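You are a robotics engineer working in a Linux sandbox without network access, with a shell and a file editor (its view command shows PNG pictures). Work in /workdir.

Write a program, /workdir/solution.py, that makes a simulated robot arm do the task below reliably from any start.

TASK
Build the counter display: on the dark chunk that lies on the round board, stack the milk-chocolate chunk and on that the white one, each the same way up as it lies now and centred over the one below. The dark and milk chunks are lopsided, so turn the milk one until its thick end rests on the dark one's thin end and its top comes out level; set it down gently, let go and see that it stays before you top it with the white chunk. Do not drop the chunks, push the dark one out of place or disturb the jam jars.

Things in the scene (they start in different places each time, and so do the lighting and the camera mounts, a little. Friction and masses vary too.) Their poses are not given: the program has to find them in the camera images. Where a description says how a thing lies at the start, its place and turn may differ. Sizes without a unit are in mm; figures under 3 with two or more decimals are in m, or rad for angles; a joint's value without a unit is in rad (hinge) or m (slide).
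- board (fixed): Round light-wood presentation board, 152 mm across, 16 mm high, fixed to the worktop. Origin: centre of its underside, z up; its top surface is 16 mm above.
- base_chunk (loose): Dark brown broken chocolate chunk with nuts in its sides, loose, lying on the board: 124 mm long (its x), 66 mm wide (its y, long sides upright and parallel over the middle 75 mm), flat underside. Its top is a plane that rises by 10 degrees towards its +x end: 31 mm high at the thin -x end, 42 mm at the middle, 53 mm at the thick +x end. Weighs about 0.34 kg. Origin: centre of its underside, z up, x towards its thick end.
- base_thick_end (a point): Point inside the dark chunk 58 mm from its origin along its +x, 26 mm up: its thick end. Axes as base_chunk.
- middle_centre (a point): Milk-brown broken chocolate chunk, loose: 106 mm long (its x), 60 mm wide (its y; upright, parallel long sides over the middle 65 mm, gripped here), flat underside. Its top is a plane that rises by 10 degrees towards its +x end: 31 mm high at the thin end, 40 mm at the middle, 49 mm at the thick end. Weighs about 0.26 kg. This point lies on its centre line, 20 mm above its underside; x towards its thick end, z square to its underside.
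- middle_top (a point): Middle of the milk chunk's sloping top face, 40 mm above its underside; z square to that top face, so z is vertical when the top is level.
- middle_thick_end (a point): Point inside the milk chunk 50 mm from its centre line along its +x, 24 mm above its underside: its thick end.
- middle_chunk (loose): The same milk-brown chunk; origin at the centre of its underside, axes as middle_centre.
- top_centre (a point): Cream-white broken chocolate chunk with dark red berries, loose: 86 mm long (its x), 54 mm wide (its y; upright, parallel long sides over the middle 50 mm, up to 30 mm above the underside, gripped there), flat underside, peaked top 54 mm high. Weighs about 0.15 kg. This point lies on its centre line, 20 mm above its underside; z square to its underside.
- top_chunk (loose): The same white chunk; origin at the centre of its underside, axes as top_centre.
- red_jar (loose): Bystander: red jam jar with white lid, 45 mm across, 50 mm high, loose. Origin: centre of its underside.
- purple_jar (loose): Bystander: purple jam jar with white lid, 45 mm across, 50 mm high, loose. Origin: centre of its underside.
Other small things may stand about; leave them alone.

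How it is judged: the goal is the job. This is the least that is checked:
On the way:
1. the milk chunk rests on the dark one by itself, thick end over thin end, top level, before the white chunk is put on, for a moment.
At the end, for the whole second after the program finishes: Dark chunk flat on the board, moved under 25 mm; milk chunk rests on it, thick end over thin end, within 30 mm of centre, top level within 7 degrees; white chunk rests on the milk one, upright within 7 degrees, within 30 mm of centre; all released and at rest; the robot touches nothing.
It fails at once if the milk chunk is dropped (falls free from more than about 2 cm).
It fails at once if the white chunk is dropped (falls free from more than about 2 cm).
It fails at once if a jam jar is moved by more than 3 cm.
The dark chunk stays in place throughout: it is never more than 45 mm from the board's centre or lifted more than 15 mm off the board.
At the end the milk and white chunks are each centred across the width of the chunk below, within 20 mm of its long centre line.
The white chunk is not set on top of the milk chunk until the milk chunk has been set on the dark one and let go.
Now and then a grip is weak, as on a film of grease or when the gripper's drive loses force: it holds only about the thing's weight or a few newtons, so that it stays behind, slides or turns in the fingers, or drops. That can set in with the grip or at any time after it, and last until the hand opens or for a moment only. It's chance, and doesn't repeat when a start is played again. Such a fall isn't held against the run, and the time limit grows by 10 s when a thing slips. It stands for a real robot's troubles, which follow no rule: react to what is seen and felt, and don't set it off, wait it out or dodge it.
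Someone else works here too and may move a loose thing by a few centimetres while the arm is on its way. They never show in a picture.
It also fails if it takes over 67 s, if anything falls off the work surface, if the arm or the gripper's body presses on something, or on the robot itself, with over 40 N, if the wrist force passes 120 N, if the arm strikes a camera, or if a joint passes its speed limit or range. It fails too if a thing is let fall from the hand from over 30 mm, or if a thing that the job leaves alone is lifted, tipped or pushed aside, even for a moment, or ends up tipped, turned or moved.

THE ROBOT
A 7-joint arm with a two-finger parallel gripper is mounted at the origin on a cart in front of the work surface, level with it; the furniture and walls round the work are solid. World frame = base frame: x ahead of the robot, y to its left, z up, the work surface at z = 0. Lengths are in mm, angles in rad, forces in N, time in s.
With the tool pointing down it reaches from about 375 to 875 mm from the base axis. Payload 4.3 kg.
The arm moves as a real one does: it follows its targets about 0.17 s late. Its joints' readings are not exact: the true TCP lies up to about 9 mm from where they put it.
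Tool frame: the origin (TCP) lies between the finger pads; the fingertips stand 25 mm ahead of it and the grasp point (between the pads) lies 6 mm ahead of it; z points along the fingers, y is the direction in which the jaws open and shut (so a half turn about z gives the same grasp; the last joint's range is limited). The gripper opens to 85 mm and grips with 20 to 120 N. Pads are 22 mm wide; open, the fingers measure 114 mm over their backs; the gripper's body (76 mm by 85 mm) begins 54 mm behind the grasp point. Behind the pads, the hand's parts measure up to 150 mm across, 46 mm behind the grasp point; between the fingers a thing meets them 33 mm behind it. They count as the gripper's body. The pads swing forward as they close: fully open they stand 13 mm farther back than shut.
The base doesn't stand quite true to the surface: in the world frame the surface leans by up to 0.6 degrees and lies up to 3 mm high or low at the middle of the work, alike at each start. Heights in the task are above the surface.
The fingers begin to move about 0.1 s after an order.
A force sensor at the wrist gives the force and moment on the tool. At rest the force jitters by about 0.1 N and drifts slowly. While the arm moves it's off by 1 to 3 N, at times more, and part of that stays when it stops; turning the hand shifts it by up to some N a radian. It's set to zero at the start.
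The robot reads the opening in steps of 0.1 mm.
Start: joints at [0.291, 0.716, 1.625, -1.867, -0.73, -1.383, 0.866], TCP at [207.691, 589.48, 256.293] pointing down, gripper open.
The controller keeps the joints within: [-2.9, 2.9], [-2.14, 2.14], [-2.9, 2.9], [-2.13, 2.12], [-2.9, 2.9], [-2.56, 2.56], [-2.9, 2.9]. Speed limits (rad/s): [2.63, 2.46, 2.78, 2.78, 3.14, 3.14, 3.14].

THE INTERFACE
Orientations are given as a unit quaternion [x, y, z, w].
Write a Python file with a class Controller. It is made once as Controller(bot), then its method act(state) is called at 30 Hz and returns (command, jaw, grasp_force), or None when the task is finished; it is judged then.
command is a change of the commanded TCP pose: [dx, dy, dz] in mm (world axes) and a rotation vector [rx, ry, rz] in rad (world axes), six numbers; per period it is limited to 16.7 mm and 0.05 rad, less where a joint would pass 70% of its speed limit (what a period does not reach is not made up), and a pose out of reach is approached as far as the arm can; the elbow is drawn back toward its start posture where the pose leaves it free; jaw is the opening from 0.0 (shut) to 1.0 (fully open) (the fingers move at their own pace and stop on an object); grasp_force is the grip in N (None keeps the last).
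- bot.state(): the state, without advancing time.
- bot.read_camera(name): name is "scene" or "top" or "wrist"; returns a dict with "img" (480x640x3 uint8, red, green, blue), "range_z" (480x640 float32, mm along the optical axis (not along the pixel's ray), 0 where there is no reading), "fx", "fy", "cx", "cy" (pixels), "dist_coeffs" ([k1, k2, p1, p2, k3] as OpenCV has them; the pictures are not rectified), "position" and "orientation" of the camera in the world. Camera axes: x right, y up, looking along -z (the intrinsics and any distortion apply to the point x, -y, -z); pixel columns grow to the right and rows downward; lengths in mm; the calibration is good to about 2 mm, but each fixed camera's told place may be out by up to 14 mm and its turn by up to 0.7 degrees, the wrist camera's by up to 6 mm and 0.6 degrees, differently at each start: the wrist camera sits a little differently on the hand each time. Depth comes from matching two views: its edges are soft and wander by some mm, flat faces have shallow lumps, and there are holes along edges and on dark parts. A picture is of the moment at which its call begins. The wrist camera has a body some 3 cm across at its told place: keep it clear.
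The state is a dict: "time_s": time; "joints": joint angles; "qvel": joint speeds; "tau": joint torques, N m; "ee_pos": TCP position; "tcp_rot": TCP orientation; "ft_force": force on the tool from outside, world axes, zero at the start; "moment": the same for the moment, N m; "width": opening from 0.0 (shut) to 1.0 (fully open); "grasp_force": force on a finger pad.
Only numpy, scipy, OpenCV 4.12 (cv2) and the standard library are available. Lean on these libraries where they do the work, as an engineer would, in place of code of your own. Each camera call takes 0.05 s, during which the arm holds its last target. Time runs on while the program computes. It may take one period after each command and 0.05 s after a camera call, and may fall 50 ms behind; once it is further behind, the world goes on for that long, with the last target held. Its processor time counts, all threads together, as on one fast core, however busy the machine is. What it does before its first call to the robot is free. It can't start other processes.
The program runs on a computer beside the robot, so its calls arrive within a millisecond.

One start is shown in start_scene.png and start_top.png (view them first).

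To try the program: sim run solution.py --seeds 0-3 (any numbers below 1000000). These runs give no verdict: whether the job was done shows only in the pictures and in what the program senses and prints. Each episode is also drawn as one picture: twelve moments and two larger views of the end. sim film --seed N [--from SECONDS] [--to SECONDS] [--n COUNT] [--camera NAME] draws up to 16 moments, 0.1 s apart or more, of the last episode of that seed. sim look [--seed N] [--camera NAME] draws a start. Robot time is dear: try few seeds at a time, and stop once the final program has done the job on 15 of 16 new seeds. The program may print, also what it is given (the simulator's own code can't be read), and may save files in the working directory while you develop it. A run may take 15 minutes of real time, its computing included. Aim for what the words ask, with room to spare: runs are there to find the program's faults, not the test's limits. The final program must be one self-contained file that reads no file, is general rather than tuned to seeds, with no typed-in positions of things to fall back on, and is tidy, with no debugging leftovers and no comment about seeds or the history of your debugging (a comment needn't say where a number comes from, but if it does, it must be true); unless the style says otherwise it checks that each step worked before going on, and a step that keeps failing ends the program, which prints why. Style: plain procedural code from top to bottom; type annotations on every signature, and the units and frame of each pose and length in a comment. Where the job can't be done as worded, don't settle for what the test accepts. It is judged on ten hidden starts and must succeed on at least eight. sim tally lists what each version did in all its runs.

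View /workdir/start_scene.png

View /workdir/start_top.png

```bash
cd /workdir; ls -la; sim --help; sim run --help; sim look --help; sim film --help; nproc; python -c "import matplotlib"
```

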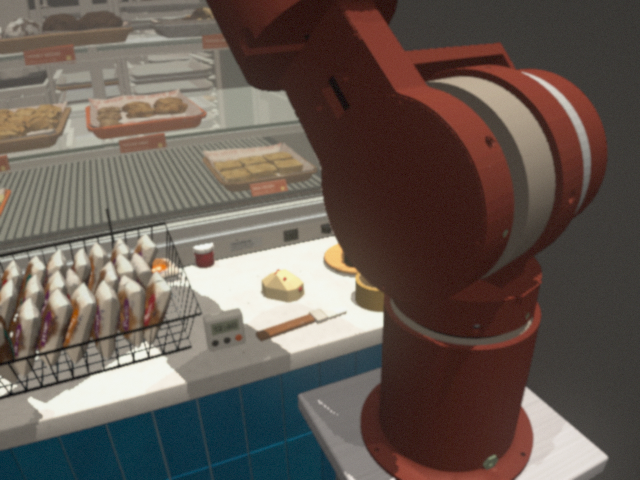

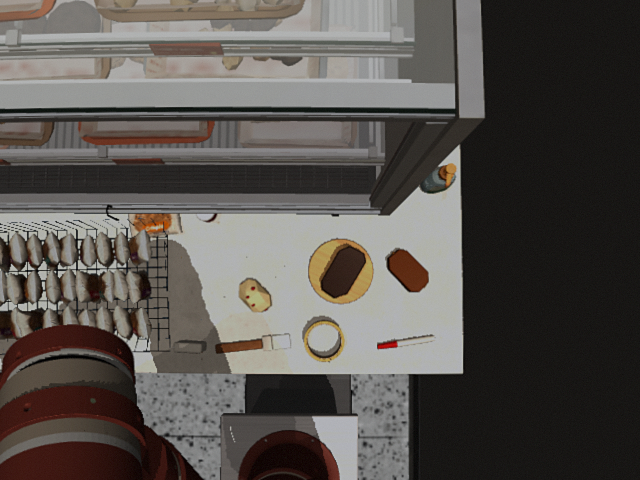

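```text
total 940
drwxr-xr-x  3 agent agent   4096 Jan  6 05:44 .
drwxr-xr-x 23 root  root    4096 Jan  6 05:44 ..
drwxr-xr-x  2 agent agent   4096 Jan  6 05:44 pics
-rw-r--r--  1 agent agent 490377 Jan  1  1970 start_scene.png
-rw-r--r--  1 agent agent 458043 Jan  1  1970 start_top.png
usage: sim [-h] {run,look,film,tally} ...

positional arguments:
  {run,look,film,tally}

options:
  -h, --help            show this help message and exit
usage: sim run [-h] [--seeds SEEDS] [--film] program

positional arguments:
  program

options:
  -h, --help     show this help message and exit
  --seeds SEEDS
  --film
usage: sim look [-h] [--seed SEED] [--camera CAMERA]

options:
  -h, --help       show this help message and exit
  --seed SEED
  --camera CAMERA
usage: sim film [-h] [--seed SEED] [--from START] [--to STOP] [--n N]
                [--camera CAMERA]

options:
  -h, --help       show this help message and exit
  --seed SEED
  --from START
  --to STOP
  --n N
  --camera CAMERA
4
Traceback (most recent call last):
  File "<string>", line 1, in <module>
    import matplotlib
ModuleNotFoundError: No module named 'matplotlib'
```

```bash
cd /workdir; for s in 1 2 3 4 5 6; do sim look --seed $s --camera top; done; sim look --seed 1 --camera wrist; sim look --seed 1 --camera scene; ls pics; sim tally; python -V; pip list 2>/dev/null
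```

```text
picture: /workdir/pics/look_1.png
picture: /workdir/pics/look_2.png
picture: /workdir/pics/look_3.png
picture: /workdir/pics/look_4.png
picture: /workdir/pics/look_5.png
picture: /workdir/pics/look_6.png
picture: /workdir/pics/look_7.png
picture: /workdir/pics/look_8.png
look_1.png
look_2.png
look_3.png
look_4.png
look_5.png
look_6.png
look_7.png
look_8.png
no runs yet
Python 3.13.15
```

```bash
cd /workdir; python -c "
import cv2,numpy as np
im=[cv2.imread(f'pics/look_{i}.png') for i in range(1,9)]
print([i.shape for i in im])
c=[cv2.resize(i[130:400,120:500],None,fx=1.7,fy=1.7,interpolation=cv2.INTER_CUBIC) for i in im[:6]]
cv2.imwrite('m.png',np.vstack([np.hstack(c[:3]),np.hstack(c[3:])]))
cv2.imwrite('m2.png',np.hstack(im[6:]))"
```

View /workdir/m.png

View /workdir/m2.png

```text
[(480, 640, 3), (480, 640, 3), (480, 640, 3), (480, 640, 3), (480, 640, 3), (480, 640, 3), (480, 640, 3), (480, 640, 3)]
```

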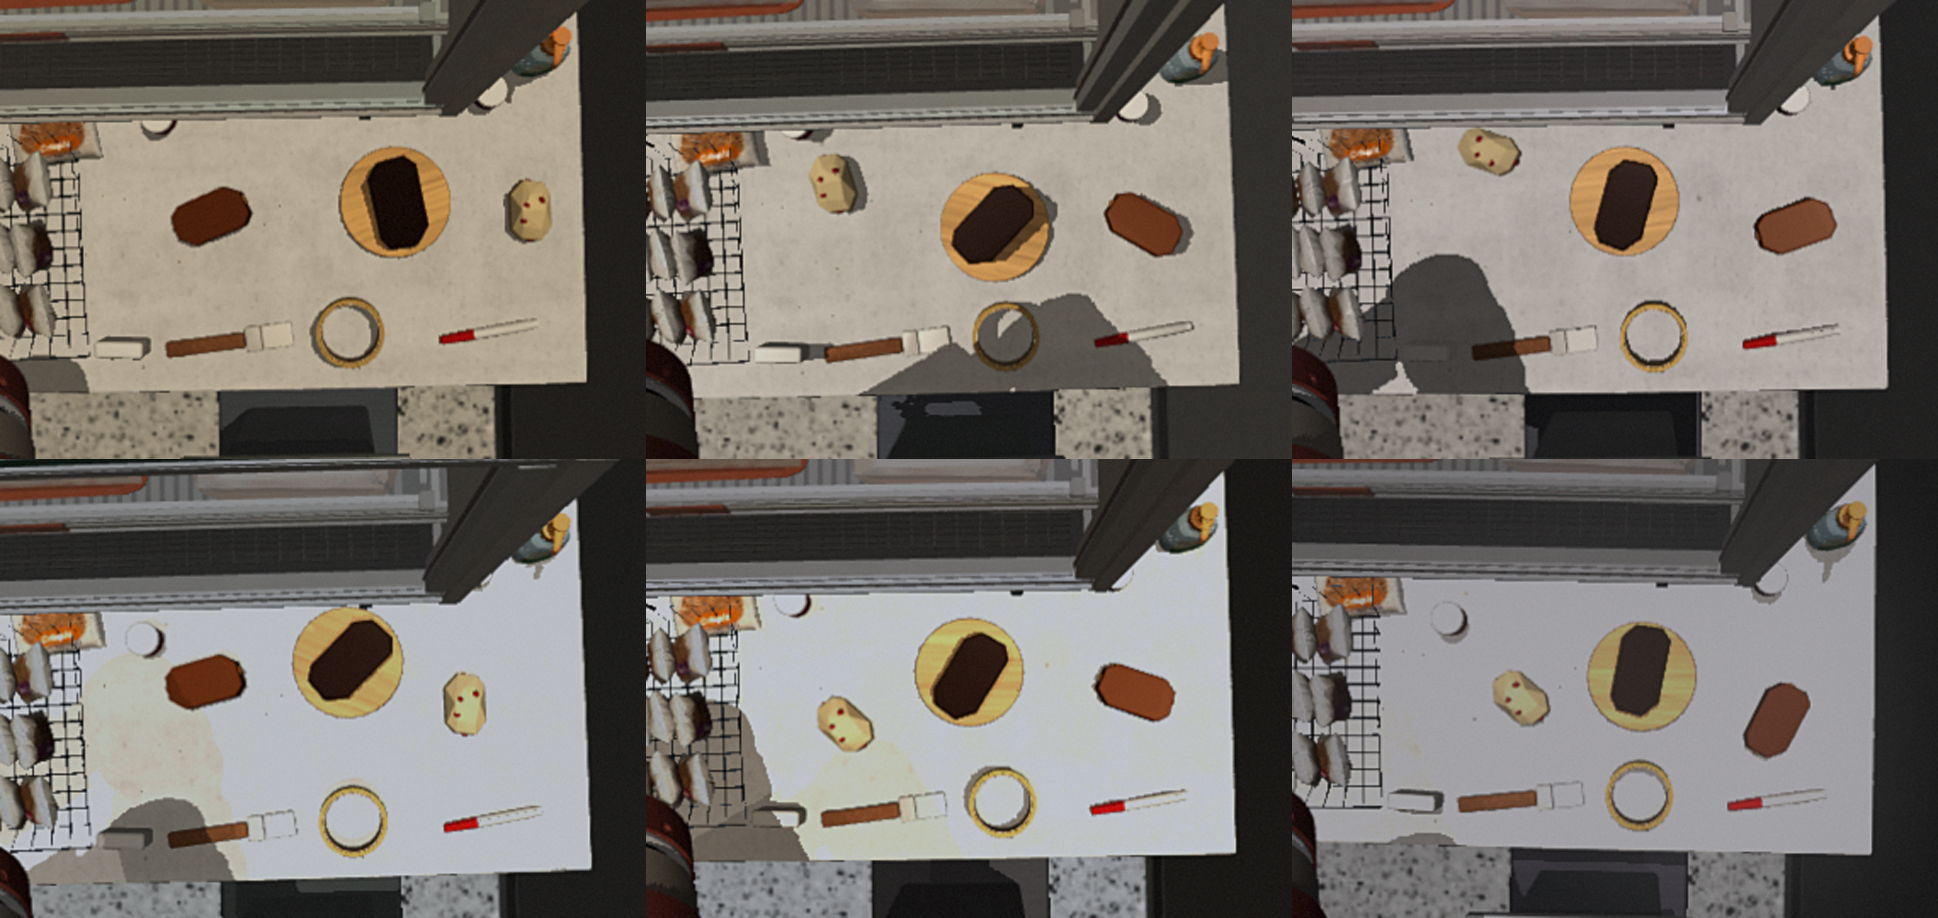

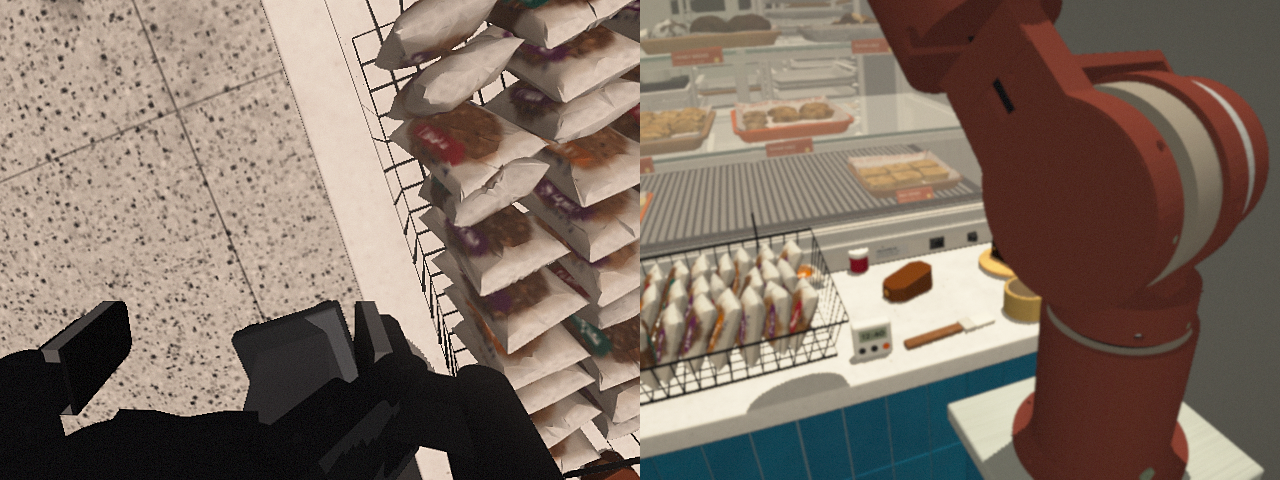

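```bash
cd /workdir; mkdir -p d; cat > p0.py <<'E'
import numpy as np, pickle, time
class Controller:
    def __init__(s,bot):
        s.bot=bot
        st=bot.state(); print(st)
        d={n:bot.read_camera(n) for n in ('scene','top','wrist')}
        for n in d: print(n,{k:v for k,v in d[n].items() if k not in('img','range_z')})
        d['st']=st
        pickle.dump(d,open(f'd/p0_{int(time.time()*1000)%100000000}.pkl','wb'))
    def act(s,st): return None
E
sim run p0.py --seeds 4; ls d
```

```text
seed 4: ran (1.45 s)
  peaks (forces smoothed over 0.04 s; joint_speed as a share of its limit): {'wrist_N': 0.05, 'joint_speed': 0.0}
  printed:
    {'time_s': 0.0, 'joints': array([ 0.29060811,  0.71621281,  1.62431759, -1.86708107, -0.72986029,
           -1.38329862,  0.86589669]), 'qvel': array([-2.28823463e-04, -5.29962461e-04, -5.11394493e-04,  2.36587012e-04,
            4.83473328e-04, -2.23030592e-04, -4.10596798e-05]), 'tau': array([-7.72584496e-01, -8.68179772e+01,  2.61446633e+01,  2.93515076e+01,
           -1.67372653e+00, -1.22037659e-02, -5.88951806e-03]), 'ee_pos': array([207.68360792, 589.27723822, 255.90889411]), 'tcp_rot': array([ 8.16189473e-01,  5.77784213e-01, -3.73956451e-04,  8.87890204e-05]), 'ft_force': array([0., 0., 0.]), 'moment': array([ 0.00638031, -0.0045826 ,  0.00685172]), 'grasp_force': 0.0, 'width': 1.0006440281030444}
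    scene {'fx': 501.14911400171343, 'fy': 501.14911400171343, 'cx': 324.62978320746697, 'cy': 241.37125288146026, 'dist_coeffs': array([-0.12128075,  0.        ,  0.        ,  0.        ,  0.        ]), 'position': array([-374.96557364,  363.65623624,  540.1179502 ]), 'orientation': array([-0.28425943,  0.44781541,  0.71538181, -0.45484812])}
    top {'fx': 585.2469534954053, 'fy': 585.2469534954053, 'cx': 322.6677152863798, 'cy': 240.14333519559884, 'dist_coeffs': array([-0.08299637,  0.        ,  0.        ,  0.        ,  0.        ]), 'position': array([ 473.23865011,  -73.59494411, 1355.17097438]), 'orientation': array([-0.02097932,  0.01896595,  0.72022826, -0.69316045])}
    wrist {'fx': 378.1493086868397, 'fy': 378.1493086868397, 'cx': 315.1245524762614, 'cy': 237.77044692284872, 'dist_coeffs': array([-0.0607937,  0.       ,  0.       ,  0.       ,  0.       ]), 'position': array([254.17388212, 644.50867852, 372.4887424 ]), 'orientation': array([-0.12885561,  0.02232176, -0.16732878,  0.97718936])}
1 run
p0_14304644.pkl
```

```bash
cd /workdir; cat > u.py <<'E'
import numpy as np, cv2, pickle
from scipy.spatial.transform import Rotation as R
def cloud(c):
    v,u=np.mgrid[:480,:640]
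    K=np.array([[c['fx'],0,c['cx']],[0,c['fy'],c['cy']],[0,0,1]])
    n=cv2.undistortPoints(np.stack([u,v],-1).reshape(-1,1,2).astype(np.float32),K,np.array(c['dist_coeffs'])).reshape(480,640,2)
    z=c['range_z']
    p=np.stack([n[...,0]*z,-n[...,1]*z,-z],-1)
    P=p@R.from_quat(c['orientation']).as_matrix().T+c['position']
    P[z<=0]=np.nan
    return P
def cm(z,lo,hi):
    i=cv2.applyColorMap(np.clip(np.nan_to_num((z-lo)/(hi-lo))*255,0,255).astype(np.uint8),cv2.COLORMAP_TURBO); i[np.isnan(z)]=0; return i
E
python -c "
from u import *
import glob
d=pickle.load(open(glob.glob('d/p0*')[0],'rb'))
P=cloud(d['top']);S=cloud(d['scene'])
a=cv2.resize(cm(P[...,2],-10,80)[130:400,120:500],None,fx=2.5,fy=2.5,interpolation=0)
Rt=R.from_quat(d['st']['tcp_rot']); print(Rt.as_matrix().round(3)); print(Rt.inv().apply(d['wrist']['position']-d['st']['ee_pos']), (Rt.inv()*R.from_quat(d['wrist']['orientation'])).as_matrix().round(3))
side=np.zeros((675,950,3),np.uint8)
for Q,col,c in((P,(0,255,0),d['top']),(S,(0,128,255),d['scene'])):
  Q=Q.reshape(-1,3);Q=Q[np.isfinite(Q[:,0])];Q=Q[(abs(Q[:,1]-0)<350)]
  x=(Q[:,0]*.7+50).astype(int);y=(620-Q[:,2]*.7).astype(int);k=(x>=0)&(x<950)&(y>=0)&(y<675);side[y[k],x[k]]=col
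for g in range(0,1300,100):
  cv2.line(side,(int(g*.7+50),0),(int(g*.7+50),675),(70,70,70));cv2.line(side,(0,int(620-g*.7)),(950,int(620-g*.7)),(70,70,70));cv2.putText(side,str(g),(int(g*.7+50),660),0,.4,(255,255,255));cv2.putText(side,str(g),(0,int(620-g*.7)),0,.4,(255,255,255))
cv2.imwrite('m.png',np.hstack([a,side]))
for u,v in[(325,250),(200,300),(440,360),(200,360),(330,208),(330,200),(330,180),(330,110),(420,260)]:print(u,v,P[v,u].round())
W=cloud(d['wrist'])
cv2.imwrite('m2.png',np.hstack([cm(np.where(d['wrist']['range_z']>0,d['wrist']['range_z'],np.nan),0,500),cm(P[...,2],0,1000)]))
"
```

View /workdir/m.png

View /workdir/m2.png

```text
[[ 0.332  0.943 -0.001]
 [ 0.943 -0.332 -0.001]
 [-0.001 -0.    -1.   ]]
[  67.45924652   25.45931021 -116.6352957 ] [[-0.     0.966  0.259]
 [ 1.     0.     0.   ]
 [ 0.     0.259 -0.966]]
325 250 [525. -76.  48.]
200 300 [422. 221. -11.]
440 360 [ 261. -333.  -10.]
200 360 [286. 218.  20.]
330 208 [613. -90.  96.]
330 200 [618. -89. 201.]
330 180 [618. -87. 447.]
330 110 [633. -85. 790.]
420 260 [ 495. -297.  -12.]
```

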